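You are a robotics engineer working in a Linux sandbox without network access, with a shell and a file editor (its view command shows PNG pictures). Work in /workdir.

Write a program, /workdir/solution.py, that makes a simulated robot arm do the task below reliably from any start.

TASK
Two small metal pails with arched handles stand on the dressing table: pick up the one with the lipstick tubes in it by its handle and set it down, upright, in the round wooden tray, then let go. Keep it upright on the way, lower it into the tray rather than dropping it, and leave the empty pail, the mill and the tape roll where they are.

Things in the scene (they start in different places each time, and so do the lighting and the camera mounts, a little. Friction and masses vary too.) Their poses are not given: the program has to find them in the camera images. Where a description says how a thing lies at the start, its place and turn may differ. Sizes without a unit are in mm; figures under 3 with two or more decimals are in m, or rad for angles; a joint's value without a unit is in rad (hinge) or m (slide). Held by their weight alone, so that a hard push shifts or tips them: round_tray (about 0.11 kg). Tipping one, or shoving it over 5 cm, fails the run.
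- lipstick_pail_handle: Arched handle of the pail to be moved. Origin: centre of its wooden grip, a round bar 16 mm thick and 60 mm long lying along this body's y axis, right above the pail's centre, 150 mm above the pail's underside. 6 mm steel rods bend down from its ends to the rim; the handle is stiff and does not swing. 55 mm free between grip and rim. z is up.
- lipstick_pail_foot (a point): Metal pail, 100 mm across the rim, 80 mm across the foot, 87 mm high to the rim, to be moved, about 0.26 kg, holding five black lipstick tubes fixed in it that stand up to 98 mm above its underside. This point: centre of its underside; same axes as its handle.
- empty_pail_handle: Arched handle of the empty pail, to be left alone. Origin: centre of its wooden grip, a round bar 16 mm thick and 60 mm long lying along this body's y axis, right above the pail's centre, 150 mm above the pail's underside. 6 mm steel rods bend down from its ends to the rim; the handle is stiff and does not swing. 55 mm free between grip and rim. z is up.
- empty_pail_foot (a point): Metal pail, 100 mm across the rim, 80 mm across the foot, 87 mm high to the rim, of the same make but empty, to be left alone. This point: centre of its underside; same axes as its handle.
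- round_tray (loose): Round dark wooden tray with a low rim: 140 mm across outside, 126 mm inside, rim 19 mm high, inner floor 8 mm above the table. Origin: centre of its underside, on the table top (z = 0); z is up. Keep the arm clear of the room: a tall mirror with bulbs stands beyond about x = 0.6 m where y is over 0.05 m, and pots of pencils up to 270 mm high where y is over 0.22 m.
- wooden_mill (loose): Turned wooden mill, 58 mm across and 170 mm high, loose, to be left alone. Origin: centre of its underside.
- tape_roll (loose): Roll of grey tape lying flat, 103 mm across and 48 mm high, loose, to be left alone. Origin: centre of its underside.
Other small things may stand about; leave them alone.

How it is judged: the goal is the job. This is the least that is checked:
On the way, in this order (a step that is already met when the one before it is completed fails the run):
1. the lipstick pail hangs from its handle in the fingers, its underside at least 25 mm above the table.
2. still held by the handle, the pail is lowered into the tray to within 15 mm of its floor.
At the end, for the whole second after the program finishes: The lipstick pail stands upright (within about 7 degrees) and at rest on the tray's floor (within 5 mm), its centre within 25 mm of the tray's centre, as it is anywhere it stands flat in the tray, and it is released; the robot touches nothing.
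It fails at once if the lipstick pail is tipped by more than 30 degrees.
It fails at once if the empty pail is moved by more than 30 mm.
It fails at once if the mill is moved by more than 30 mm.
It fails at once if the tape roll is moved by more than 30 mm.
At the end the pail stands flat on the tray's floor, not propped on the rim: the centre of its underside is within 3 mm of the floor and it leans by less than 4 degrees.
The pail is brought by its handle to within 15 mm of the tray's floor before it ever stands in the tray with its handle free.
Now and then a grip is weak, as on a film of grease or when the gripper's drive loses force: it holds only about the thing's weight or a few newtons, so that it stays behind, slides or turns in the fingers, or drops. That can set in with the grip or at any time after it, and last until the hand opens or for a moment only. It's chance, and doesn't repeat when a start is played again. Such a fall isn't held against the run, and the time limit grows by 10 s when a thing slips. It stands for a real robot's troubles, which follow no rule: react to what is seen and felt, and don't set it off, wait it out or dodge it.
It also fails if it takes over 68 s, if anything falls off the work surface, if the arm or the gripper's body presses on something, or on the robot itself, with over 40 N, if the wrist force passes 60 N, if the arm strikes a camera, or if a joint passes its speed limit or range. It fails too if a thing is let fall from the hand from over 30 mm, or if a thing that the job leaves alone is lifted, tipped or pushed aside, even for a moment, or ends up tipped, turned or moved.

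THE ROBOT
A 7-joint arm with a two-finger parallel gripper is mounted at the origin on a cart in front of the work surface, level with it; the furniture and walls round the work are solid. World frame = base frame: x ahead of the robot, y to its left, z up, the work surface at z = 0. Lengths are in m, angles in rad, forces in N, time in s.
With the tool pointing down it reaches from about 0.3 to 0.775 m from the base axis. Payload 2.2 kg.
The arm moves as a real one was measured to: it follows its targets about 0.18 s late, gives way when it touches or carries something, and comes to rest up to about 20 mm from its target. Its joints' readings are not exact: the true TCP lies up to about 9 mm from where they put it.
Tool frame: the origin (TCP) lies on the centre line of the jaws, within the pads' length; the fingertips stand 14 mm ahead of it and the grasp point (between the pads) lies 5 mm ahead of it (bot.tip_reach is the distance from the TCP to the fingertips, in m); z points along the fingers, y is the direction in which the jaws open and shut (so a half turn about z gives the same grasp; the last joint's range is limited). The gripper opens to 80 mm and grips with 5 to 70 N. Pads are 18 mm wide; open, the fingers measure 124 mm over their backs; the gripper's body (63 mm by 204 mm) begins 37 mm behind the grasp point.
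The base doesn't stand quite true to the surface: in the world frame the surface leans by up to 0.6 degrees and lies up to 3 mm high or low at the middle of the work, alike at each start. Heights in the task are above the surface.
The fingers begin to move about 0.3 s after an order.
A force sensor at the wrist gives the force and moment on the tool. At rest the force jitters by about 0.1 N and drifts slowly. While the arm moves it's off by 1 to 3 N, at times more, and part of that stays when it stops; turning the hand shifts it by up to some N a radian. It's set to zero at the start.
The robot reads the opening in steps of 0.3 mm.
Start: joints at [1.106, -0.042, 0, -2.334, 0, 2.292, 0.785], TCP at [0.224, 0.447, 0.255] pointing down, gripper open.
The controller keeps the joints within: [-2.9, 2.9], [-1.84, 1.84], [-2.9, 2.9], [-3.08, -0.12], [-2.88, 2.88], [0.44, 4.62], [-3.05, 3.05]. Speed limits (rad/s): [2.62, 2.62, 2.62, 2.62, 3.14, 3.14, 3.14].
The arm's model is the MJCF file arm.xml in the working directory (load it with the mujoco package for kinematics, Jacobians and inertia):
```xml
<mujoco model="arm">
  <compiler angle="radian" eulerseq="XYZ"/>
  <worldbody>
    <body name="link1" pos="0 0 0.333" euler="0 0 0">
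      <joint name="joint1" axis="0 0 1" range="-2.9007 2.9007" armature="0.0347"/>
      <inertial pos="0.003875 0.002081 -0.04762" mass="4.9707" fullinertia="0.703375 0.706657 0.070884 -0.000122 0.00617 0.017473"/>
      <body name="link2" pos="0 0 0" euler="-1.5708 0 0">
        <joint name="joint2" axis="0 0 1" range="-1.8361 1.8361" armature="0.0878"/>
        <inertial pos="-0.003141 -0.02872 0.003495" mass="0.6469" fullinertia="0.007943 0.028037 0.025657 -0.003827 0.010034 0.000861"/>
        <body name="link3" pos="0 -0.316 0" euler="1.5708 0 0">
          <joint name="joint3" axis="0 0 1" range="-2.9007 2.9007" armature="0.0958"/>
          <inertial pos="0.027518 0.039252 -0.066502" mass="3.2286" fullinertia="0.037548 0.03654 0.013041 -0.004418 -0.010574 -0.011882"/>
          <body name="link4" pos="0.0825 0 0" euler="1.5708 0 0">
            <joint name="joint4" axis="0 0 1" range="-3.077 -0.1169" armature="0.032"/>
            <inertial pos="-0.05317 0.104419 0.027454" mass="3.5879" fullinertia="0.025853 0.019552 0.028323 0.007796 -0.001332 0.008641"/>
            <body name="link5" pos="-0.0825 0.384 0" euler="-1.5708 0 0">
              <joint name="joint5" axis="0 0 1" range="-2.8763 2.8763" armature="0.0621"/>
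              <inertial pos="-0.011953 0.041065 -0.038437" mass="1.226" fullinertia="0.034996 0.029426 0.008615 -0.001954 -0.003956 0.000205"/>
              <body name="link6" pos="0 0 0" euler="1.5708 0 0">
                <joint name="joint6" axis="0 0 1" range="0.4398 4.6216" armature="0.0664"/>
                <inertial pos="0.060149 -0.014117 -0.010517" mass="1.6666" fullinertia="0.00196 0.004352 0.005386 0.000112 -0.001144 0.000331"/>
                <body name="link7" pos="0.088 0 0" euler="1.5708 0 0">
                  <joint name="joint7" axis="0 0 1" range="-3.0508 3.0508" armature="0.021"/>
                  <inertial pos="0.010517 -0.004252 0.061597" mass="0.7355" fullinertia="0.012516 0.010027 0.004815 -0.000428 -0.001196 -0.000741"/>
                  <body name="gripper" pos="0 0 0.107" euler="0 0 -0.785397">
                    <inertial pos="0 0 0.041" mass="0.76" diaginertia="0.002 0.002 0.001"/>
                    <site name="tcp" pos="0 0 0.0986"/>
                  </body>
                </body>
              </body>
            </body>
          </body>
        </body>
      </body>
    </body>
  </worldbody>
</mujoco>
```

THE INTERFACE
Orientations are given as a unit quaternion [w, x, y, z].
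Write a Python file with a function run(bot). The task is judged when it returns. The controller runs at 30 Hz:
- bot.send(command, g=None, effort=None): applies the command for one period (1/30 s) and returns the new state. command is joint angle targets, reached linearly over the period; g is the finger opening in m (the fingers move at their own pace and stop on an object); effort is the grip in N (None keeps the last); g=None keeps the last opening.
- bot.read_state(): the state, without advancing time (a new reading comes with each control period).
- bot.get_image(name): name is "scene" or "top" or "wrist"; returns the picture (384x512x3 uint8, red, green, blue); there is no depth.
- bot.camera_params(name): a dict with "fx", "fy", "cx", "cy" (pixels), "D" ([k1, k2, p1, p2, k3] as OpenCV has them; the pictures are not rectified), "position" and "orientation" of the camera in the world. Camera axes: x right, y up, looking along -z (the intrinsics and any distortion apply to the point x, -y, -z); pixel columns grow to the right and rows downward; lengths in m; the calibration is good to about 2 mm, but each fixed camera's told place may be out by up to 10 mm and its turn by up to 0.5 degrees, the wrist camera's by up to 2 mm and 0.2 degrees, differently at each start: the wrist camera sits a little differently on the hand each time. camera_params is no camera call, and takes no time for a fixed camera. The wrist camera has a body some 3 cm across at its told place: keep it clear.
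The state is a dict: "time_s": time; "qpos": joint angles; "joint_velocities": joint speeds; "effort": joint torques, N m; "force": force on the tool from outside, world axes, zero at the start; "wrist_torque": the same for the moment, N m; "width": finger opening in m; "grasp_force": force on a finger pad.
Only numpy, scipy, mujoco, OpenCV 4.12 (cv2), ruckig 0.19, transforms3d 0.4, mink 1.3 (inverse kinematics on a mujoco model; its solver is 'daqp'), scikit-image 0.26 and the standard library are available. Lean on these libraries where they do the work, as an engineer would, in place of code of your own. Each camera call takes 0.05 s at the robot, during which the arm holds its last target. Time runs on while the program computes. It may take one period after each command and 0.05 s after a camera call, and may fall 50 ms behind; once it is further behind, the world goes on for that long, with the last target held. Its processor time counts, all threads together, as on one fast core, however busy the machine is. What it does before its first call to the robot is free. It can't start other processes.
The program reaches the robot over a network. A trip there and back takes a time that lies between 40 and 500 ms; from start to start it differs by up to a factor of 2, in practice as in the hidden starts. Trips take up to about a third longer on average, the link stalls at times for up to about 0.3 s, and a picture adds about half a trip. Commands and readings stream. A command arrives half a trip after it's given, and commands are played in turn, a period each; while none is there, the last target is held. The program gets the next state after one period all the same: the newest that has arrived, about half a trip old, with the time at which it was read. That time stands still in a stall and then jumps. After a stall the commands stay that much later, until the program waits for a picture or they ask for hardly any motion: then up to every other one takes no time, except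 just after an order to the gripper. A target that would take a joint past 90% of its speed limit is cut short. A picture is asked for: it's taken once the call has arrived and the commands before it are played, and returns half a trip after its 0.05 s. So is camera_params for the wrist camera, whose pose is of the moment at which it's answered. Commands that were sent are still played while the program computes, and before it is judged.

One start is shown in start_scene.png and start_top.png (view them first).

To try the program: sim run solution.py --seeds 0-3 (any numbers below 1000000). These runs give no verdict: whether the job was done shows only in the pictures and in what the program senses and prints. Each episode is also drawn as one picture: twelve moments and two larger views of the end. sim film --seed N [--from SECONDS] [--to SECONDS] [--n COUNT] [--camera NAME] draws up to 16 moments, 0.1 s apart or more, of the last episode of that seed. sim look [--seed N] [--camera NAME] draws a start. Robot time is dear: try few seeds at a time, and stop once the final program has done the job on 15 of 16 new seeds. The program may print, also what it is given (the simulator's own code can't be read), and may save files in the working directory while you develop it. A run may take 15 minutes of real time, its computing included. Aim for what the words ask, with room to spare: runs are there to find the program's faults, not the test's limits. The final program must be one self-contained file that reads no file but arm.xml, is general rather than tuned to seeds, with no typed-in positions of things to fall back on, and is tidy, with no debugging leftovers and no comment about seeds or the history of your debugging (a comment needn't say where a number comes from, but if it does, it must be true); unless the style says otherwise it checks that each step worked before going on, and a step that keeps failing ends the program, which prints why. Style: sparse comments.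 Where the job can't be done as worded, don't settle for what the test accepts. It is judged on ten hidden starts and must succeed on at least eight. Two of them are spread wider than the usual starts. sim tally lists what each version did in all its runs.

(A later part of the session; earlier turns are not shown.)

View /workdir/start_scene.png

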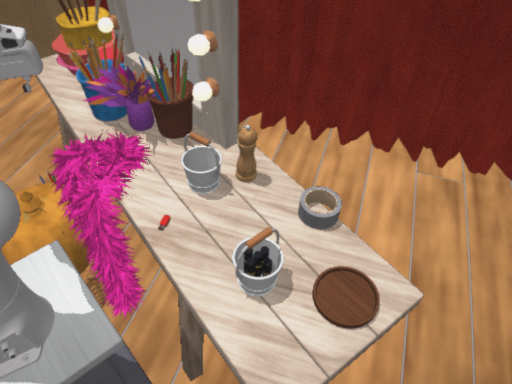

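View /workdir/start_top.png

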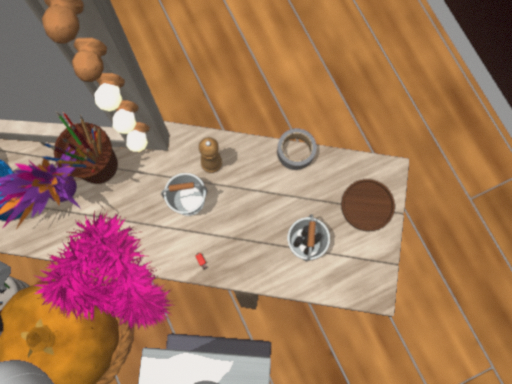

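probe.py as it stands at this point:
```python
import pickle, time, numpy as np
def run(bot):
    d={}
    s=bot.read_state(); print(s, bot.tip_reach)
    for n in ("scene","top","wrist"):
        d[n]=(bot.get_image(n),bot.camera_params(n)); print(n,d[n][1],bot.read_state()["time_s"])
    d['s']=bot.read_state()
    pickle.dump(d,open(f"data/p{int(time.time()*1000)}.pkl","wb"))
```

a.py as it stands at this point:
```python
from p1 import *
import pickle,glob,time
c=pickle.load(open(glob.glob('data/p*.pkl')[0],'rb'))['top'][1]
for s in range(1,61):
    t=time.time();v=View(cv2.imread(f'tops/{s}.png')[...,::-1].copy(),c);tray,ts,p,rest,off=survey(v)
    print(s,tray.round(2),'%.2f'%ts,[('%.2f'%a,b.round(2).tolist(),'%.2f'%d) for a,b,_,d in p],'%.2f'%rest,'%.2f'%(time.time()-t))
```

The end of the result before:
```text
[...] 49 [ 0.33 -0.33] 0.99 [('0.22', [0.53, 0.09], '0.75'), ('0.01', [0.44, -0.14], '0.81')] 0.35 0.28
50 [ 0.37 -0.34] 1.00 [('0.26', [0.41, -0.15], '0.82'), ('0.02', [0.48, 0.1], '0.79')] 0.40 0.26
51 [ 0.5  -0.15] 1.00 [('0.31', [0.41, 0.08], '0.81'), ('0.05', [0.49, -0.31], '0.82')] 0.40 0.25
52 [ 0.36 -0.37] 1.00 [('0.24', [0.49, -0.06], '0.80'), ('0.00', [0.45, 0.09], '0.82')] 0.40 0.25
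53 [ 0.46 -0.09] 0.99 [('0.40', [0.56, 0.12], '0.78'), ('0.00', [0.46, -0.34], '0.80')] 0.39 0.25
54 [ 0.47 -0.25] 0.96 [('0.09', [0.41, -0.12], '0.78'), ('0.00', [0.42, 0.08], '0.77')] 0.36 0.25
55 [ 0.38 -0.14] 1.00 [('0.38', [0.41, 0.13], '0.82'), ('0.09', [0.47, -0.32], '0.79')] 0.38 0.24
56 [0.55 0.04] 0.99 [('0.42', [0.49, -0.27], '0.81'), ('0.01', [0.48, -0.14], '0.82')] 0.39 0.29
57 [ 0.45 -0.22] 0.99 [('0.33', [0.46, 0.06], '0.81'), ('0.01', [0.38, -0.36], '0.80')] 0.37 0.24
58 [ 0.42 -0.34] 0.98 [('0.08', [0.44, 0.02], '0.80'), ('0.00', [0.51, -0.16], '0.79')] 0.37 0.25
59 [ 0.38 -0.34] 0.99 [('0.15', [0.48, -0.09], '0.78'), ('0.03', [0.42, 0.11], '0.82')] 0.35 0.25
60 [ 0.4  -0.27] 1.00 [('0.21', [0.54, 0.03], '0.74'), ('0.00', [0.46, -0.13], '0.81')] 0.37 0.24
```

```bash
cd /workdir; cat p1.py > probe.py; cat >> probe.py <<'E'

def tool_rot(yaw):
    x = heading(yaw)
    return np.column_stack([x, np.cross(-UP, x), -UP])

class Arm:
    def __init__(self, bot):
        self.model = mujoco.MjModel.from_xml_path("arm.xml")
        self.data = mujoco.MjData(self.model)
        self.bot = bot
        self.state = bot.read_state()
        self.config = mink.Configuration(self.model, self.state["qpos"].copy())
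        self.task = mink.FrameTask("tcp", "site", 1.0, 0.5)
        self.posture = mink.PostureTask(self.model, cost=[0, 0, 0.02, 0, 0, 0, 0])
        self.posture.set_target(np.zeros(7))
        p, r = self.fk(self.state["qpos"])
        self.ref = np.r_[p, np.arctan2(r[1, 0], r[0, 0])]
        self.log=[]
        self.bias=np.zeros(7)
    def fk(self, q):
        self.data.qpos[:] = q
        mujoco.mj_kinematics(self.model, self.data)
        return self.data.site_xpos[0].copy(), self.data.site_xmat[0].reshape(3, 3).copy()
    def step(self, ref=None, **k):
        if ref is not None:
            self.ref = ref
            self.task.set_target(mink.SE3.from_rotation_and_translation(mink.SO3.from_matrix(tool_rot(ref[3])), ref[:3]))
            for _ in range(2):
                self.config.integrate_inplace(mink.solve_ik(self.config, [self.task, self.posture], DT, "daqp", 1e-6), DT)
        self.state = self.bot.send(self.config.q+self.bias, **k)
        self.log.append((self.ref.copy(), self.config.q.copy(), self.bias.copy(), self.state))
    def move(self, goal, v=.3):
        goal=np.array(goal,float);a=self.ref.copy()
        i = InputParameter(1);L=max(np.linalg.norm(goal[:3]-a[:3]),abs(goal[3]-a[3])*.2,1e-4)
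        i.target_position=[L];i.max_velocity=[v];i.max_acceleration=[.6];i.max_jerk=[3]
        t=Trajectory(1);Ruckig(1).calculate(i,t)
        for s in np.arange(DT,t.duration+DT,DT): self.step(a+(goal-a)*t.at_time(min(s,t.duration))[0][0]/L)
    def wait(self,t,**k):
        for _ in range(int(t/DT)): self.step(**k)

def run(bot):
    import pickle,time
    a=Arm(bot);im=bot.get_image("top");c=bot.camera_params("top")
    tray,_,p,_,_=survey(View(im,c));print(tray,p)
    shots=[]
    def shot(n):
        im=bot.get_image("wrist");cp=bot.camera_params("wrist");a.step();shots.append((n,im,cp,a.state))
    def fix():
        a.wait(1.3)
        for _ in range(2):
            a.bias+=a.config.q-a.state["qpos"];a.wait(1.1)
    a.move([.3,.35,.32,.8]);a.move([.4,.1,.3,0]);a.move([*tray,.26,0]);fix();shot('tray')
    yaw=wrap(p[0][2],np.pi)
    a.move([*p[0][1],.26,yaw]);fix();shot('pail')
    a.move([*p[0][1],.205,yaw],.1);fix();shot('near')
    a.move([*p[0][1],.26,yaw],.1)
    a.move([*p[1][1],.26,wrap(p[1][2],np.pi)]);a.wait(1);shot('empty')
    pickle.dump(dict(top=(im,c),tray=tray,p=p,shots=shots,log=a.log),open(f"data/q{int(time.time()*1000)}.pkl","wb"))
E
sim run probe.py --seeds 6,17 || sim run probe.py --seeds 6-7
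cat > a.py <<'E'
from probe import *
import pickle,glob
np.set_printoptions(precision=4,suppress=True,linewidth=200)
import matplotlib
E
python a.py
```

```text
seed 6: ran (25.8 s, 0.23 s of it while the program computed)
  peaks (forces smoothed over 0.04 s; joint_speed as a share of its limit): {'wrist_N': 1.59, 'joint_speed': 0.36}
  printed:
    [0.57  0.054] [(0.2413753718137741, array([ 0.514, -0.394]), np.float64(0.8726646259971648), np.float32(0.711647)), (0.010121489875018597, array([ 0.49 , -0.106]), np.float64(1.2217304763960306), np.float32(0.8144925))]
seed 17: ran (25.15 s, 0.25 s of it while the program computed)
  peaks (forces smoothed over 0.04 s; joint_speed as a share of its limit): {'wrist_N': 1.17, 'joint_speed': 0.33}
  printed:
    [ 0.442 -0.174] [(0.08902991563081741, array([0.426, 0.03 ]), np.float64(0.5235987755982988), np.float32(0.79684734)), (0.011830022558569908, array([ 0.484, -0.334]), np.float64(1.7453292519943295), np.float32(0.76334244))]
seed 6 drawn, picture: /workdir/pics/film_3_6.png
seed 17 drawn, picture: /workdir/pics/film_3_17.png
2 run
Traceback (most recent call last):
  File "/workdir/a.py", line 4, in <module>
    import matplotlib
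ModuleNotFoundError: No module named 'matplotlib'
```

```bash
cd /workdir; cat > a.py <<'E'
from probe import *
import pickle,glob
np.set_printoptions(precision=4,suppress=True,linewidth=200)
class B:
    def read_state(s): return dict(qpos=np.zeros(7))
A=Arm(B());rows=[]
for k,f in enumerate(sorted(glob.glob('data/q*.pkl'))):
    d=pickle.load(open(f,'rb'));rows.append(np.hstack([s[1][...,::-1] for s in d['shots']]))
    for n,im,cp,st in d['shots']:
        p,r=A.fk(st['qpos']);c,rc=camera_pose(cp);print(n,p,r.T@(c-p),Rotation.from_matrix(r.T@rc).as_rotvec())
    if k==0:
      for i,(ref,q,b,st) in list(enumerate(d['log']))[::6]:
        p,r=A.fk(st['qpos']);print(i,'%.2f'%st['time_s'],ref,((p-ref[:3])*1000).round(1),((st['qpos']-q-b)*1000).round(0),st['force'].round(1))
cv2.imwrite('m.png',np.vstack(rows))
E
python a.py
```

View /workdir/m.png

```text
tray [ 0.4426 -0.1741  0.2597] [ 0.0731 -0.0231 -0.0787] [-0.2708 -0.2705  1.5544]
pail [0.4255 0.0299 0.26  ] [ 0.0731 -0.0231 -0.0787] [-0.2708 -0.2705  1.5544]
near [0.4237 0.0298 0.2046] [ 0.0731 -0.0231 -0.0787] [-0.2708 -0.2705  1.5543]
empty [ 0.483  -0.336   0.2556] [ 0.0731 -0.0231 -0.0787] [-0.2708 -0.2705  1.5543]
0 0.49 [0.224  0.4466 0.2523 1.106 ] [-0.  0. -0.] [-0.  2.  0.  4.  0. -7. -0.] [-0.1 -0.1  0.1]
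6 0.69 [0.2274 0.4423 0.2553 1.0922] [-3.4  4.4 -3.1] [10. 13.  0.  9.  0.  0. -4.] [-0.  0. -0.]
12 0.88 [0.2425 0.423  0.2688 1.0312] [-18.6  23.5 -17.2] [ 56.  63.   0.  26.   0.  31. -19.] [-0.1 -0.1 -0.1]
18 1.09 [0.267  0.3919 0.2906 0.9328] [-37.2  51.6 -38.8] [122. 132.  -2.  42.   0.  85. -40.] [-0.7  0.9  0.2]
24 1.28 [0.2889 0.3641 0.3101 0.8445] [-40.9  66.5 -51.2] [151. 166.  -3.  41.   0. 121. -50.] [-0.4 -0.6 -0.5]
30 1.49 [0.299  0.3513 0.3191 0.804 ] [-21.9  47.7 -36.8] [104. 122.  -6.  29.   0.  87. -43.] [-0.  -0.1 -0.3]
36 1.69 [0.3    0.35   0.32   0.7999] [ -1.   19.2 -14.7] [ 36.  60.  -8.  22.   0.  38. -36.] [ 1.1 -0.6  0.3]
42 1.89 [0.3023 0.3441 0.3195 0.7812] [ 3.5 12.4 -4.9] [ 20.  39.  -8.  25.   0.  18. -34.] [ 0.9 -0.9  0.8]
48 2.08 [0.3127 0.3182 0.3175 0.6983] [-7.4 37.1 -3.5] [ 75.  71.  -8.  61.   0.  12. -53.] [-0.1 -0.2  0.2]
54 2.27 [0.3315 0.2712 0.3137 0.5477] [-23.5  77.8  -2.3] [170. 119.  -8. 112.   0.   4. -80.] [-0.   1.1 -0. ]
60 2.49 [0.3537 0.2157 0.3093 0.3704] [-29.8 101.5  -0.9] [235. 130.  -8. 123.   0.  -4. -89.] [-0.1  0.5  0.3]
66 2.68 [0.3755 0.1613 0.3049 0.1961] [-30.2 105.7   0.8] [260.  96.  -8.  95.   0. -15. -89.] [-1.1  0.5  1.2]
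72 2.88 [0.3917 0.1207 0.3017 0.0662] [-25.1  86.5   1.1] [224.  46.  -9.  50.   0. -25. -81.] [ 0.7 -0.3  0. ]
78 3.10 [0.3991 0.1021 0.3002 0.0069] [-12.7  46.2  -1.1] [124.  20.  -9.  20.   0. -23. -61.] [1.  1.1 0.3]
84 3.29 [0.4 0.1 0.3 0. ] [-2.5 13.6 -3.2] [ 41.  19.  -9.  13.   0. -14. -43.] [ 0.6 -1.1 -0.6]
90 3.49 [0.4009 0.0938 0.2991 0.    ] [ 0.3  6.8 -2.5] [ 24.  19.  -9.  15.   0. -13. -13.] [ 0.6 -0.4 -0. ]
96 3.68 [0.4051 0.0664 0.2951 0.    ] [-3.7 33.7  1.5] [ 90.  18.  -9.  24.   0. -24.  61.] [0.4 0.2 0.1]
102 3.88 [0.4128 0.0167 0.2878 0.    ] [-10.2  76.3   7.4] [195.  -1.  -9.  24.   0. -42. 183.] [0.1 0.9 0.1]
108 4.09 [ 0.4217 -0.0419  0.2793  0.    ] [-14.2 102.2  12.1] [254. -48.  -9.  -7.   0. -55. 259.] [ 0.2  0.6 -1.1]
114 4.28 [ 0.4307 -0.1001  0.2708  0.    ] [-17.6 110.1  16.3] [ 261. -112.   -9.  -60.    0.  -59.  269.] [-0.4  0.4  0.4]
120 4.49 [ 0.4378 -0.1466  0.264   0.    ] [-20.7  92.   12.4] [ 201. -144.   -9. -111.    0.  -34.  211.] [-0.4 -0.7 -0. ]
126 4.70 [ 0.4414 -0.1701  0.2606  0.    ] [-19.1  58.9   6.4] [ 119. -119.   -9. -108.    0.   -9.  129.] [ 0.7 -0.4 -0.9]
132 4.88 [ 0.442 -0.174  0.26   0.   ] [-13.7  26.6   1.1] [ 52. -66.  -9. -69.   0.   2.  64.] [ 1.1 -0.6  0. ]
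138 5.08 [ 0.442 -0.174  0.26   0.   ] [-8.4  6.7 -3.7] [ 15. -21.  -9. -33.   0.   6.  27.] [ 0.8 -0.8  0. ]
144 5.29 [ 0.442 -0.174  0.26   0.   ] [-6.   4.3 -4.7] [ 12. -10.  -9. -23.   0.   6.  24.] [ 0.  -0.1  0.1]
150 5.47 [ 0.442 -0.174  0.26   0.   ] [-5.8  4.2 -4.4] [ 12. -10.  -9. -22.   0.   6.  24.] [ 0.1 -0.   0. ]
156 5.69 [ 0.442 -0.174  0.26   0.   ] [-5.8  4.2 -4.4] [ 12. -10.  -9. -22.   0.   6.  24.] [ 0.  -0.   0.1]
162 5.89 [ 0.442 -0.174  0.26   0.   ] [-5.8  4.2 -4.4] [ 12. -10.  -9. -22.   0.   6.  24.] [0.3 0.  0. ]
168 6.09 [ 0.442 -0.174  0.26   0.   ] [-5.8  4.2 -4.4] [ 12. -10.  -9. -22.   0.   6.  24.] [ 0.1 -0.   0.1]
174 6.27 [ 0.442 -0.174  0.26   0.   ] [-5.8  4.2 -4.4] [ 25. -19. -18. -44.   0.  11.  48.] [ 0.1 -0.1  0.1]
180 6.48 [ 0.442 -0.174  0.26   0.   ] [-5.7  4.2 -4.3] [ 25. -19. -18. -44.   0.  11.  47.] [-0.3  0.1 -0.3]
186 6.68 [ 0.442 -0.174  0.26   0.   ] [-1.2  1.6  0.2] [ 23. -17. -18. -31.   0.  11.  29.] [ 0.3 -0.3  0.2]
192 6.89 [ 0.442 -0.174  0.26   0.   ] [0.  0.8 1.1] [ 23. -15. -18. -27.   0.  11.  25.] [ 0.1 -0.1  0.1]
198 7.09 [ 0.442 -0.174  0.26   0.   ] [-0.   0.9  0.7] [ 23. -14. -17. -27.   0.  11.  25.] [ 0.2 -0.1 -0.1]
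204 7.28 [ 0.442 -0.174  0.26   0.   ] [-0.   0.9  0.6] [ 23. -14. -17. -27.   0.  11.  25.] [ 0.3 -0.1 -0. ]
210 7.49 [ 0.442 -0.174  0.26   0.   ] [-0.   0.9  0.6] [ 33. -19. -26. -31.   0.  17.  26.] [ 0.3 -0.  -0.2]
216 7.68 [ 0.442 -0.174  0.26   0.   ] [0.1 0.6 0.5] [ 28. -18. -22. -30.   0.  17.  26.] [ 0.3 -0.1 -0.2]
222 7.88 [ 0.442 -0.174  0.26   0.   ] [ 0.3 -0.2 -0.2] [ 23. -15. -18. -29.   0.  17.  25.] [ 0.3  0.  -0. ]
228 8.09 [ 0.442 -0.174  0.26   0.   ] [ 0.5 -0.2 -0.3] [ 23. -14. -18. -28.   0.  17.  25.] [0.3 0.  0. ]
234 8.27 [ 0.442 -0.174  0.26   0.   ] [ 0.6 -0.1 -0.3] [ 23. -14. -18. -28.   0.  17.  25.] [0.2 0.  0.2]
240 8.99 [ 0.442 -0.174  0.26   0.   ] [ 0.6 -0.2 -0.3] [ 23. -14. -18. -28.   0.  17.  25.] [0.1 0.  0.3]
246 9.18 [ 0.4415 -0.1677  0.26    0.0162] [ 1.1 -6.5 -0.3] [ 11.  -6. -18. -19.   0.  16.  29.] [ 0.2 -0.   0.1]
252 9.39 [ 0.4393 -0.1398  0.26    0.0879] [  3.4 -34.   -0.3] [-44.  27. -17.  17.   0.  12.  44.] [ 0.1 -0.5  0.3]
258 9.57 [ 0.4354 -0.0893  0.26    0.2173] [  9.4 -79.   -0.3] [-145.   76.   -9.   69.    0.    9.   57.] [-0.1 -1.1  0.5]
264 9.79 [ 0.4309 -0.0319  0.26    0.3647] [  20.3 -105.5   -3.2] [-210.  110.   -6.   97.    0.    8.   56.] [ 0.1 -1.4 -0.1]
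270 9.98 [0.4276 0.0101 0.26   0.4724] [ 24.4 -92.8  -5.1] [-196.   94.   -3.   75.    0.    8.   53.] [-0.  -0.8  0.2]
276 10.19 [0.4261 0.0283 0.26   0.5191] [ 20.5 -47.7  -3.2] [-105.   56.    2.   38.    0.    8.   50.] [-0.3  1.2  0.5]
282 10.39 [0.426  0.03   0.26   0.5236] [ 14.8 -11.5  -2. ] [-25.  35.   3.  19.   0.   8.  42.] [-0.7  0.6  0.5]
288 10.58 [0.426  0.03   0.26   0.5236] [12.8 -0.1 -2.3] [ 1. 32.  3. 15.  0.  8. 32.] [0.4 0.5 0. ]
294 10.79 [0.426  0.03   0.26   0.5236] [12.7  0.1 -2.4] [ 2. 32.  3. 15.  0.  8. 26.] [ 0.2 -0.2  0. ]
300 10.99 [0.426  0.03   0.26   0.5236] [12.7  0.1 -2.4] [ 2. 32.  3. 15.  0.  8. 25.] [ 0.1 -0.2  0. ]
306 11.18 [0.426  0.03   0.26   0.5236] [12.7  0.1 -2.4] [ 2. 32.  3. 15.  0.  8. 24.] [ 0.2 -0.1  0.1]
312 11.39 [0.426  0.03   0.26   0.5236] [12.7  0.1 -2.4] [ 2. 32.  3. 15.  0.  8. 24.] [ 0.1 -0.1  0.1]
318 11.59 [0.426  0.03   0.26   0.5236] [12.7  0.1 -2.4] [ 2. 32.  3. 15.  0.  8. 24.] [ 0.2 -0.1  0.1]
324 11.79 [0.426  0.03   0.26   0.5236] [12.7  0.1 -2.4] [-19.  78.  23.  57.   0.   5.  24.] [ 0.2 -0.1  0.1]
330 11.99 [0.426  0.03   0.26   0.5236] [10.  -0.2 -2.8] [-16.  71.  20.  49.   0.   5.  24.] [ 0.6 -0.3 -0.1]
336 12.19 [0.426  0.03   0.26   0.5236] [ 1.8 -0.7 -1.1] [-10.  42.  14.  23.   0.   5.  24.] [ 0.1 -0.2  0. ]
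342 12.38 [0.426  0.03   0.26   0.5236] [-0.2 -0.7  0.2] [-10.  32.  14.  16.   0.   5.  24.] [ 0.1 -0.   0.2]
348 12.58 [0.426  0.03   0.26   0.5236] [-0.4 -0.8  0.1] [-10.  31.  13.  15.   0.   5.  24.] [0.1 0.2 0.1]
354 12.79 [0.426  0.03   0.26   0.5236] [-0.5 -0.8  0. ] [-21.  31.  24.  15.   0.   2.  23.] [0.2 0.  0.2]
360 12.99 [0.426  0.03   0.26   0.5236] [-0.5 -0.8  0. ] [-21.  31.  24.  15.   0.   2.  23.] [ 0.1  0.  -0. ]
366 13.18 [0.426  0.03   0.26   0.5236] [-0.5 -0.2  0. ] [-13.  31.  16.  15.   0.   2.  23.] [0.2 0.1 0.2]
372 13.39 [0.426  0.03   0.26   0.5236] [-0.5 -0.   0. ] [-10.  31.  14.  15.   0.   2.  23.] [ 0.2 -0.   0.1]
378 13.58 [0.426  0.03   0.26   0.5236] [-0.5 -0.1  0. ] [-10.  31.  13.  15.   0.   2.  23.] [ 0.  -0.2  0.1]
384 13.79 [0.426  0.03   0.26   0.5236] [-0.5 -0.1  0. ] [-10.  31.  13.  15.   0.   2.  23.] [ 0.  -0.1  0. ]
390 14.44 [0.426  0.03   0.2595 0.5236] [-0.5 -0.1  0.5] [-10.  30.  13.  16.   0.   1.  23.] [ 0.1 -0.1  0. ]
396 14.64 [0.426  0.03   0.2481 0.5236] [-0.5 -0.1 11.9] [-10.   9.  13.  29.   0. -33.  23.] [ 0.1 -0.1  0.1]
402 14.79 [0.426  0.03   0.2283 0.5236] [-0.8 -0.1 31.5] [-10. -30.  13.  48.   0. -92.  23.] [0.1 0.  0. ]
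408 15.03 [0.426  0.03   0.2099 0.5236] [-4.  -0.4 41.9] [ -10.  -67.   13.   41.    0. -118.   23.] [ 0.2 -0.4  0.1]
414 15.25 [0.426  0.03   0.205  0.5236] [-6.  -0.4 33.9] [-10. -61.  13.  23.   0. -90.  23.] [0.2 0.3 0.5]
420 15.45 [0.426  0.03   0.205  0.5236] [-6.  -0.4 16.2] [-10. -25.  13.   5.   0. -36.  23.] [0.3 0.  0.2]
426 15.65 [0.426  0.03   0.205  0.5236] [-5.7 -0.4  5.1] [-10.   4.  13.   1.   0.  -9.  23.] [ 0.4  0.1 -0.4]
432 15.85 [0.426  0.03   0.205  0.5236] [-5.6 -0.4  4.2] [-10.   6.  13.   1.   0.  -7.  23.] [ 0.1 -0.   0.1]
438 16.04 [0.426  0.03   0.205  0.5236] [-5.6 -0.4  4.2] [-10.   6.  13.   1.   0.  -7.  23.] [ 0.1 -0.   0.2]
444 16.25 [0.426  0.03   0.205  0.5236] [-5.6 -0.4  4.2] [-10.   6.  13.   1.   0.  -7.  23.] [0.1 0.  0.2]
450 16.44 [0.426  0.03   0.205  0.5236] [-5.6 -0.4  4.2] [-10.   6.  13.   1.   0.  -7.  23.] [ 0.1 -0.   0.2]
456 16.64 [0.426  0.03   0.205  0.5236] [-5.6 -0.4  4.2] [-10. -19.  13. -12.   0. -20.  22.] [0.1 0.1 0.3]
462 16.83 [0.426  0.03   0.205  0.5236] [-5.6 -0.4  4.2] [-10. -19.  13. -12.   0. -20.  22.] [-0.1  0.1  0.2]
468 17.03 [0.426  0.03   0.205  0.5236] [-3.9 -0.3  2.4] [-10. -12.  13. -12.   0.  -7.  22.] [0.2 0.2 0.1]
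474 17.25 [0.426  0.03   0.205  0.5236] [-3.7 -0.3  0.7] [-10.  -7.  13. -12.   0.  -3.  22.] [0.1 0.1 0. ]
480 17.44 [0.426  0.03   0.205  0.5236] [-3.7 -0.3  0.6] [-10.  -7.  13. -12.   0.  -3.  22.] [0.2 0.1 0.1]
486 17.65 [0.426  0.03   0.205  0.5236] [-3.7 -0.3  0.6] [-10.  -7.  13. -12.   0.  -3.  22.] [0.  0.1 0. ]
492 17.85 [0.426  0.03   0.205  0.5236] [-3.7 -0.3  0.6] [ -9. -21.  13. -26.   0.   1.  21.] [0.  0.1 0.2]
498 18.05 [0.426  0.03   0.205  0.5236] [-3.4 -0.2  0.5] [ -9. -20.  13. -25.   0.   1.  21.] [ 0.3  0.1 -0.1]
504 18.25 [0.426  0.03   0.205  0.5236] [-2.6 -0.2 -0.2] [ -9. -15.  13. -22.   0.   1.  21.] [0.4 0.1 0.1]
510 18.43 [0.426  0.03   0.205  0.5236] [-2.3 -0.2 -0.5] [ -9. -14.  13. -21.   0.   1.  21.] [0.2 0.1 0.1]
516 18.65 [0.426  0.03   0.205  0.5236] [-2.3 -0.2 -0.5] [ -9. -14.  13. -21.   0.   1.  21.] [0.1 0.1 0.2]
522 19.30 [0.426  0.03   0.205  0.5236] [-2.3 -0.2 -0.5] [ -9. -13.  13. -21.   0.   1.  21.] [0.  0.1 0.2]
528 19.49 [0.426  0.03   0.2112 0.5236] [-2.3 -0.2 -6.7] [ -9.   1.  13. -26.   0.  20.  21.] [0.1 0.  0.2]
534 19.70 [0.426  0.03   0.2301 0.5236] [ -2.   -0.2 -25.2] [ -9.  41.  13. -41.   0.  76.  21.] [0.1 0.1 0. ]
540 19.88 [0.426  0.03   0.2498 0.5236] [  2.    0.1 -41.2] [ -9.  79.  13. -52.   0. 133.  21.] [ 0.2 -0.  -0.9]
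546 20.10 [0.426  0.03   0.2597 0.5236] [  6.3   0.4 -35.7] [ -9.  77.  13. -35.   0. 112.  21.] [ 0.2  0.2 -0.6]
552 20.30 [0.4261 0.0295 0.26   0.5211] [  7.1   0.9 -15.5] [ -8.  38.  13. -15.   0.  55.  19.] [0.5 0.3 1. ]
558 20.50 [0.428  0.0177 0.26   0.4586] [ 4.4 12.7 -6.2] [ 20.  12.  13. -15.   0.  34. -15.] [ 0.  -0.   0.4]
564 20.70 [ 0.4334 -0.0165  0.26    0.2786] [-1.  45.4 -6. ] [  99.   -5.    9.  -32.    0.   34. -116.] [ 0.   0.8 -0.1]
570 20.88 [ 0.4419 -0.0695  0.26   -0.0014] [-8.8 86.5 -5.9] [ 196.  -46.    1.  -74.    0.   35. -256.] [ 0.4  0.9 -0.1]
576 21.10 [ 0.4509 -0.1264  0.26   -0.3014] [-14.8  99.6  -2.9] [ 216. -106.   -1. -131.    0.   40. -325.] [ 0.3 -0.1 -0.3]
582 21.30 [ 0.46   -0.1833  0.26   -0.6014] [-18.2 100.3   0.1] [ 200. -153.   -4. -182.    0.   51. -363.] [-0.8 -1.1 -0.1]
588 21.50 [ 0.469  -0.2402  0.26   -0.9014] [-20.  101.8   0.1] [ 182. -182.   -5. -227.    0.   68. -394.] [-0.   0.1 -0.1]
594 21.70 [ 0.4773 -0.292   0.26   -1.1748] [-20.2  98.5  -0.1] [ 158. -196.   -6. -257.    0.   84. -396.] [-0.4  0.  -0.9]
600 21.90 [ 0.4824 -0.3238  0.26   -1.3427] [-17.2  74.4  -0.2] [ 109. -167.   -6. -231.    0.   85. -316.] [-0.2  0.6 -0.2]
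606 22.10 [ 0.484  -0.3338  0.26   -1.395 ] [-11.5  35.2  -1.4] [  51.  -98.   -7. -146.    0.   66. -175.] [ 0.8 -1.   0.1]
612 22.29 [ 0.484  -0.334   0.26   -1.3963] [-5.8  7.  -3.8] [ 15. -37.  -7. -70.   0.  47. -69.] [ 0.3 -0.9  0.3]
618 22.49 [ 0.484  -0.334   0.26   -1.3963] [-1.8 -1.4 -5.2] [  7. -11.  -7. -37.   0.  37. -28.] [ 0.7 -0.4  0.3]
624 22.69 [ 0.484  -0.334   0.26   -1.3963] [-1.  -1.9 -4.6] [  7.  -9.  -7. -33.   0.  34. -20.] [ 0.4 -0.3  0.2]
630 22.90 [ 0.484  -0.334   0.26   -1.3963] [-1.  -2.  -4.4] [  7.  -9.  -7. -33.   0.  34. -19.] [ 0.1 -0.3  0.2]
636 23.09 [ 0.484  -0.334   0.26   -1.3963] [-1.  -2.  -4.4] [  7.  -9.  -7. -33.   0.  34. -19.] [ 0.2 -0.3  0.2]
tray [0.5691 0.0541 0.2602] [ 0.0731 -0.0231 -0.0787] [-0.2708 -0.2705  1.5544]
pail [ 0.5135 -0.3946  0.26  ] [ 0.0731 -0.0231 -0.0787] [-0.2708 -0.2706  1.5543]
near [ 0.514  -0.3934  0.2051] [ 0.0731 -0.0231 -0.0787] [-0.2708 -0.2706  1.5544]
empty [ 0.4877 -0.1052  0.2571] [ 0.0731 -0.0231 -0.0787] [-0.2708 -0.2706  1.5544]
```

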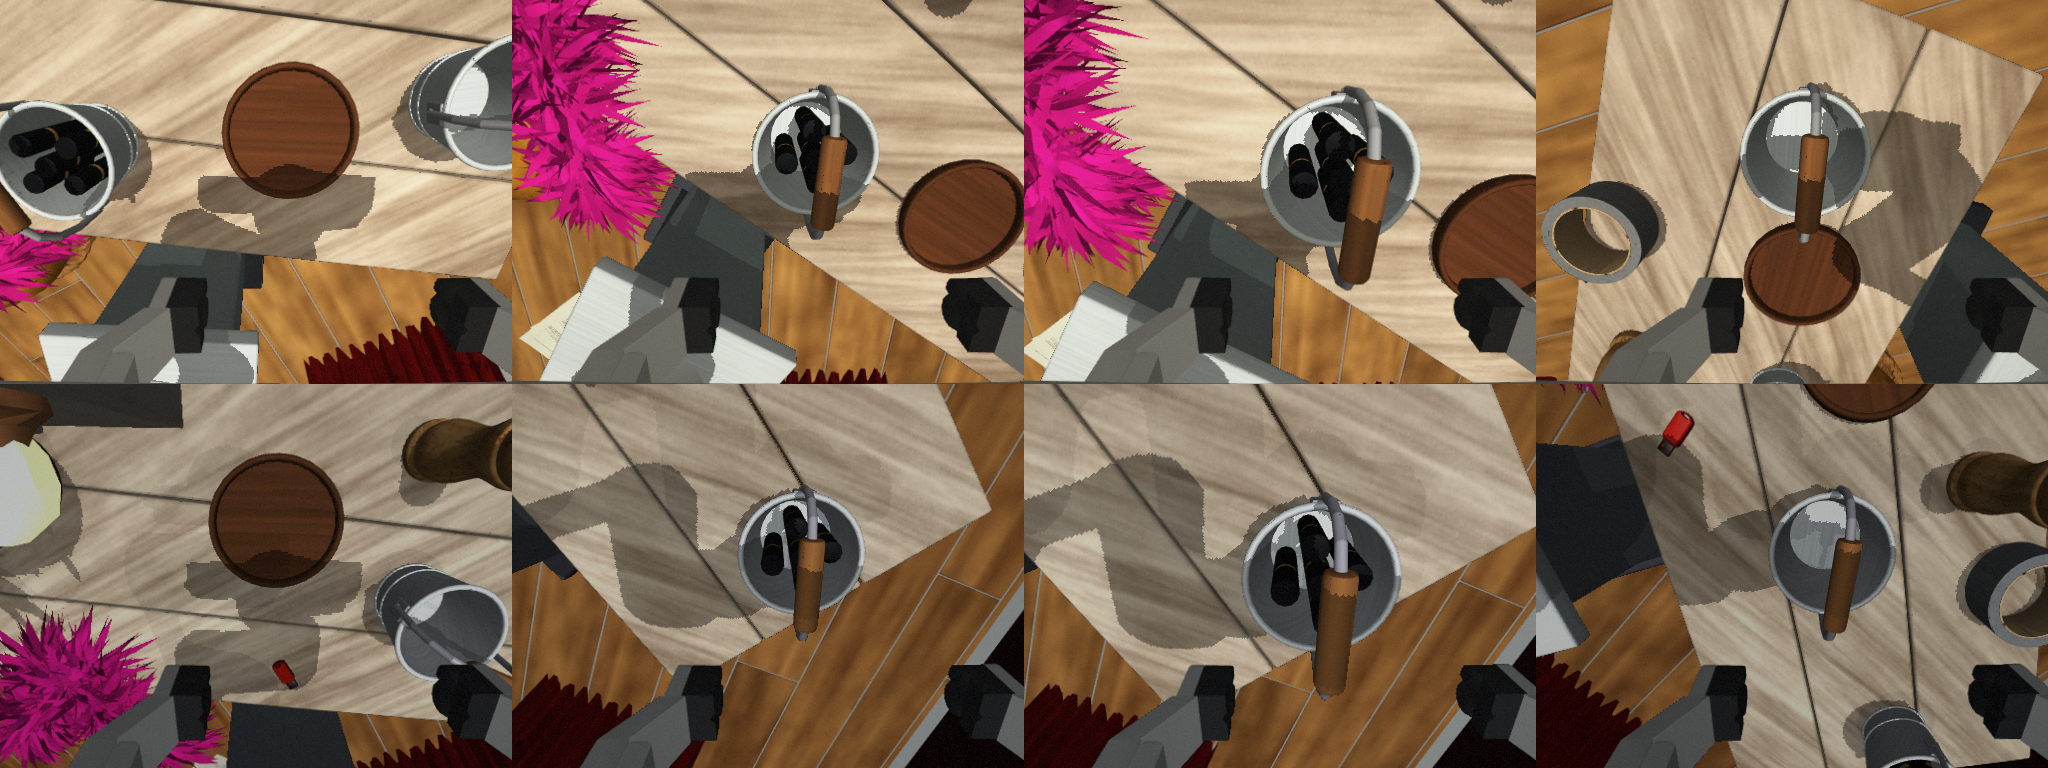

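```bash
cd /workdir; cat p1.py > p2.py; cat >> p2.py <<'E'


def local_grid(xy, half):
    steps = np.arange(-half, half, CELL)
    return xy[:2] + np.stack(np.meshgrid(steps, steps, indexing="ij"), -1)


def circle(radius, z, count=72):
    """Points on a level circle, and their outward directions."""
    out = np.array([heading(a) for a in np.linspace(0, 2 * np.pi, count, endpoint=False)])
    return radius * out + z * UP, out


def fit_outline(view, outline, guess, prior):
    """Fit parameters so that outline(parameters) lies on the picture's edges.

    outline gives points and, for each, the direction in which the picture gets warmer.
    Also returns which of the points found an edge.
    """
    x = np.array(guess, float)
    for reach in (12, 8, 4, 3):
        points, warmer = outline(x)
        uv = view.project(points)
        normal = view.project(points + 1e-4 * warmer) - uv
        normal /= np.linalg.norm(normal, axis=1, keepdims=True)
        steps = np.arange(-reach, reach + 0.1, 0.25)
        line = (uv[:, None] + steps[:, None] * normal[:, None]).astype(np.float32)
        profile = cv2.remap(view.warmth, line[..., 0], line[..., 1], cv2.INTER_LINEAR, borderValue=np.nan)
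        slope = np.nan_to_num(ndimage.gaussian_filter1d(profile, 3, axis=1, order=1, mode="nearest")) * 4
        seen = slope.max(1) > 0.03
        found = uv + steps[slope.argmax(1), None] * normal

        def misfit(p):
            return ((view.project(outline(p)[0]) - found) * normal).sum(1)

        x = least_squares(lambda p: np.r_[misfit(p)[seen], prior(p)], x,
                          loss="cauchy", f_scale=reach / 4, x_scale="jac", max_nfev=12).x
    return x, seen & (np.abs(misfit(x)) < 1.5)


def fit_tray(view, guess):
    """Centre of the tray's underside, and the share of its rim that was seen."""
    rim, out = circle(TRAY_R, TRAY_RIM_Z)
    centre, hit = fit_outline(view, lambda p: (p + rim, -out), guess, lambda p: p[2:] / 0.01)
    return centre, hit.mean()


def fit_pail(view, grip, rot):
    """Refine the grip's centre and the pail's rotation (x along the grip)."""
    rim, out = circle(RIM_R, RIM_Z - GRIP_Z)
    axis = np.array([1.0, 0, 0])
    side = np.cross(axis, rot.T @ (view.pos - grip))
    side /= np.linalg.norm(side)
    spine = np.outer(np.linspace(-0.85, 0.85, 14), GRIP_HALF * axis)
    cap = np.array([[0, np.sin(a), np.cos(a)] for a in np.linspace(-0.6, 0.6, 5)]) * GRIP_R
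    points = np.vstack([rim, spine + GRIP_R * side, spine - GRIP_R * side,
                        cap + GRIP_HALF * axis, cap - GRIP_HALF * axis])
    warmer = np.vstack([out, np.repeat([-side, side, -axis, axis], [14, 14, 5, 5], axis=0)])

    def turned(p):
        return Rotation.from_rotvec(p[3:]).as_matrix() @ rot

    x, hit = fit_outline(view, lambda p: (p[:3] + points @ turned(p).T, warmer @ turned(p).T),
                         np.r_[grip, 0, 0, 0], lambda p: p[3:] / 0.5)
    return x[:3], turned(x), min(hit[:len(rim)].mean(), hit[len(rim):].mean())
E
cat > a.py <<'E'
from p2 import *
import pickle,glob,time
np.set_printoptions(precision=4,suppress=True,linewidth=200)
for k,f in enumerate(sorted(glob.glob('data/q*.pkl'))):
    d=pickle.load(open(f,'rb'));tw=table_warmth(View(*d['top']))
    for n,im,cp,st in d['shots']:
        t=time.time();v=View(im,cp)
        print('   table',tw,np.nanmedian(v.warmth[20:200,100:400]))
        if n=='tray':
            g=local_grid(d['tray'],.14);s=tray_score(v,tw,g);print(n,s.max(),g[peak(s)],fit_tray(v,np.r_[g[peak(s)],0]))
        else:
            g=local_grid(d['p'][n=='empty'][1],.12);s,a=pail_score(v,tw,g);c=peak(s)
            p,r,q=fit_pail(v,np.r_[g[c],.15],Rotation.from_euler('z',a[c]).as_matrix())
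            print(n,s.max(),g[c],p,Rotation.from_matrix(r).as_euler('xyz',degrees=True),q,time.time()-t)
# bulbs
d=pickle.load(open(glob.glob('data/p*.pkl')[0],'rb'))
def ray(c,uv):
    p,r=camera_pose(c);u=cv2.undistortPoints(np.array([[uv]],float),np.array([[c['fx'],0,c['cx']],[0,c['fy'],c['cy']],[0,0,1]]),c['D'])[0,0];v=r@np.r_[u,1];return p,v/np.linalg.norm(v)
for a,b in (((200,89),(121,137)),((194,41),(109,116))):
    p,u=ray(d['scene'][1],a);q,v=ray(d['top'][1],b);s=np.linalg.lstsq(np.c_[u,-v],q-p)[0];print(p+s[0]*u,q+s[1]*v)
o=[]
for t in [d['top']]+[pickle.load(open(f,'rb'))['top'] for f in sorted(glob.glob('data/q*.pkl'))]:
    v=View(*t);o.append(np.nan_to_num(v.plan(v.rgb,0))[::-1,::-1,::-1])
cv2.imwrite('m.png',np.hstack(o))
E
python a.py
```

View /workdir/m.png

```text
   table 0.35972797870635986 0.3382887
tray 1.0 [ 0.46 -0.19] (array([ 0.4613, -0.1881, -0.0016]), np.float64(1.0))
   table 0.35972797870635986 0.30193523
pail 0.79836804 [0.44 0.02] [0.4433 0.0253 0.1625] [-1.5949 -1.0107 24.9291] 0.7105263157894737 0.05410432815551758
   table 0.35972797870635986 0.28530636
near 0.7846185 [0.44 0.02] [0.4429 0.0247 0.1606] [-0.9909 -0.7342 26.8304] 0.5526315789473685 0.05177497863769531
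   table 0.35972797870635986 0.32267797
empty 0.7722225 [ 0.498 -0.352] [ 0.4985 -0.35    0.1666] [-1.1694  1.4905 98.2275] 0.5263157894736842 0.0534672737121582
   table 0.2504156827926636 0.24918166
tray 1.0 [0.58  0.054] (array([ 0.5803,  0.0549, -0.0036]), np.float64(1.0))
   table 0.2504156827926636 0.23270836
pail 0.7644886 [ 0.516 -0.398] [ 0.5177 -0.3924  0.167 ] [-1.6369  0.9865 49.0752] 0.7105263157894737 0.0502934455871582
   table 0.2504156827926636 0.2290303
near 0.67355746 [ 0.516 -0.398] [ 0.5179 -0.3911  0.1648] [-1.5824  1.8447 49.0483] 0.4473684210526316 0.05398368835449219
   table 0.2504156827926636 0.24094447
empty 0.82343894 [ 0.496 -0.11 ] [ 0.4945 -0.1037  0.1634] [-2.0103  0.5325 64.92  ] 0.5 0.052704572677612305
[0.6298 0.1979 0.1916] [0.6143 0.206  0.1889]
[0.626  0.1987 0.319 ] [0.6211 0.2013 0.318 ]
[ WARN:0@1.018] global loadsave.cpp:1063 imwrite_ Unsupported depth image for selected encoder is fallbacked to CV_8U.
```

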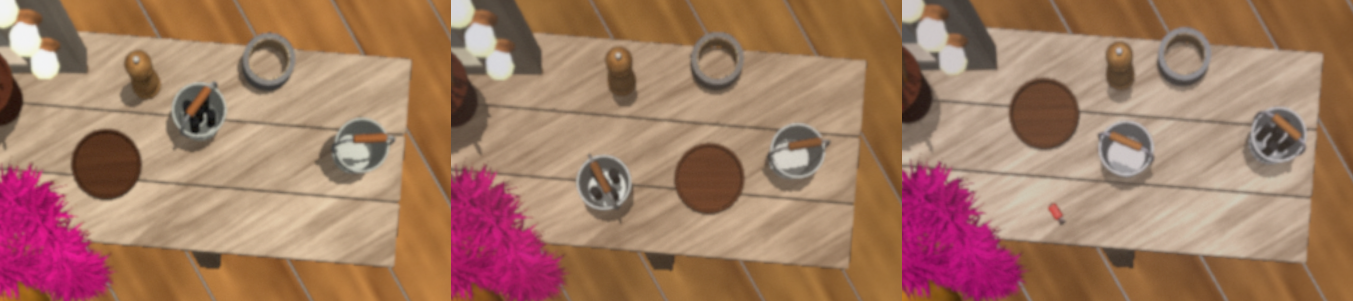

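```bash
cd /workdir; cat > a.py <<'E'
import p2
from p2 import *
import pickle,glob,time
np.set_printoptions(precision=4,suppress=True,linewidth=200)
for RR in (.052,.054,.053):
 p2.RIM_R=RR;print(RR);o=[]
 for k,f in enumerate(sorted(glob.glob('data/q*.pkl'))):
    d=pickle.load(open(f,'rb'));tw=table_warmth(View(*d['top']))
    for n,im,cp,st in d['shots'][1:]:
            v=View(im,cp)
            g=local_grid(d['p'][n=='empty'][1],.12);s,a=pail_score(v,tw,g);c=peak(s)
            p,r,q=fit_pail(v,np.r_[g[c],.15],Rotation.from_euler('z',a[c]).as_matrix())
            print(n,p,Rotation.from_matrix(r).as_euler('xyz',degrees=True),q)
            I=cv2.resize(v.rgb[...,::-1].astype('u1'),None,fx=3,fy=3,interpolation=cv2.INTER_CUBIC)
            P=np.vstack([circle(RR,-.063)[0]]+[circle(.008,z,24)[0][:,[2,0,1]] for z in(-.03,.03)])
            for u in v.project(p+P@r.T): cv2.circle(I,tuple((u*3+1).round().astype(int).tolist()),1,(0,255,0),-1)
            u=(v.project(p-.03*UP)*3).astype(int);o.append(cv2.getRectSubPix(I,(600,680),tuple(u.astype(float))))
cv2.imwrite('m.png',np.vstack([np.hstack(o[:3]),np.hstack(o[3:])]))
E
python a.py
```

View /workdir/m.png

```text
0.052
pail [0.4429 0.0224 0.1531] [-1.0072 -0.4857 25.7525] 0.8611111111111112
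near [0.4421 0.0222 0.1532] [-0.7967 -0.5449 25.6177] 0.8333333333333334
empty [ 0.498  -0.3485  0.1571] [-0.9558  1.0094 98.0667] 0.9027777777777778
pail [ 0.5168 -0.3952  0.1581] [-1.6278  0.955  48.4813] 0.8611111111111112
near [ 0.5165 -0.3944  0.1581] [-1.5221  1.243  48.373 ] 0.7368421052631579
empty [ 0.4958 -0.107   0.1543] [-1.2357  0.6794 64.958 ] 0.8611111111111112
0.054
pail [0.4422 0.0196 0.1439] [-0.577  -0.2079 26.0148] 0.8421052631578947
near [0.4416 0.0193 0.1461] [-0.1992 -0.2345 26.0895] 0.8157894736842105
empty [ 0.4971 -0.347   0.148 ] [-1.1502  0.593  98.0146] 0.868421052631579
pail [ 0.5163 -0.3978  0.1485] [-1.4879  1.3537 48.7585] 0.7105263157894737
near [ 0.5163 -0.3967  0.1504] [-1.3484  2.022  48.0976] 0.5789473684210527
empty [ 0.4967 -0.1099  0.1453] [-0.8638  0.9695 64.8644] 0.8611111111111112
0.053
pail [0.4424 0.021  0.1488] [-0.7702 -0.4962 25.8244] 0.8611111111111112
near [0.4417 0.0207 0.1499] [-0.5028 -0.507  25.6818] 0.8333333333333334
empty [ 0.4976 -0.3477  0.1526] [-1.0652  0.8569 98.09  ] 0.868421052631579
pail [ 0.5166 -0.3965  0.1532] [-1.5295  1.1725 48.5411] 0.8157894736842105
near [ 0.5162 -0.3958  0.1545] [-1.4167  1.3606 48.2925] 0.631578947368421
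empty [ 0.4962 -0.1085  0.1499] [-1.0391  0.756  64.8643] 0.8611111111111112
```

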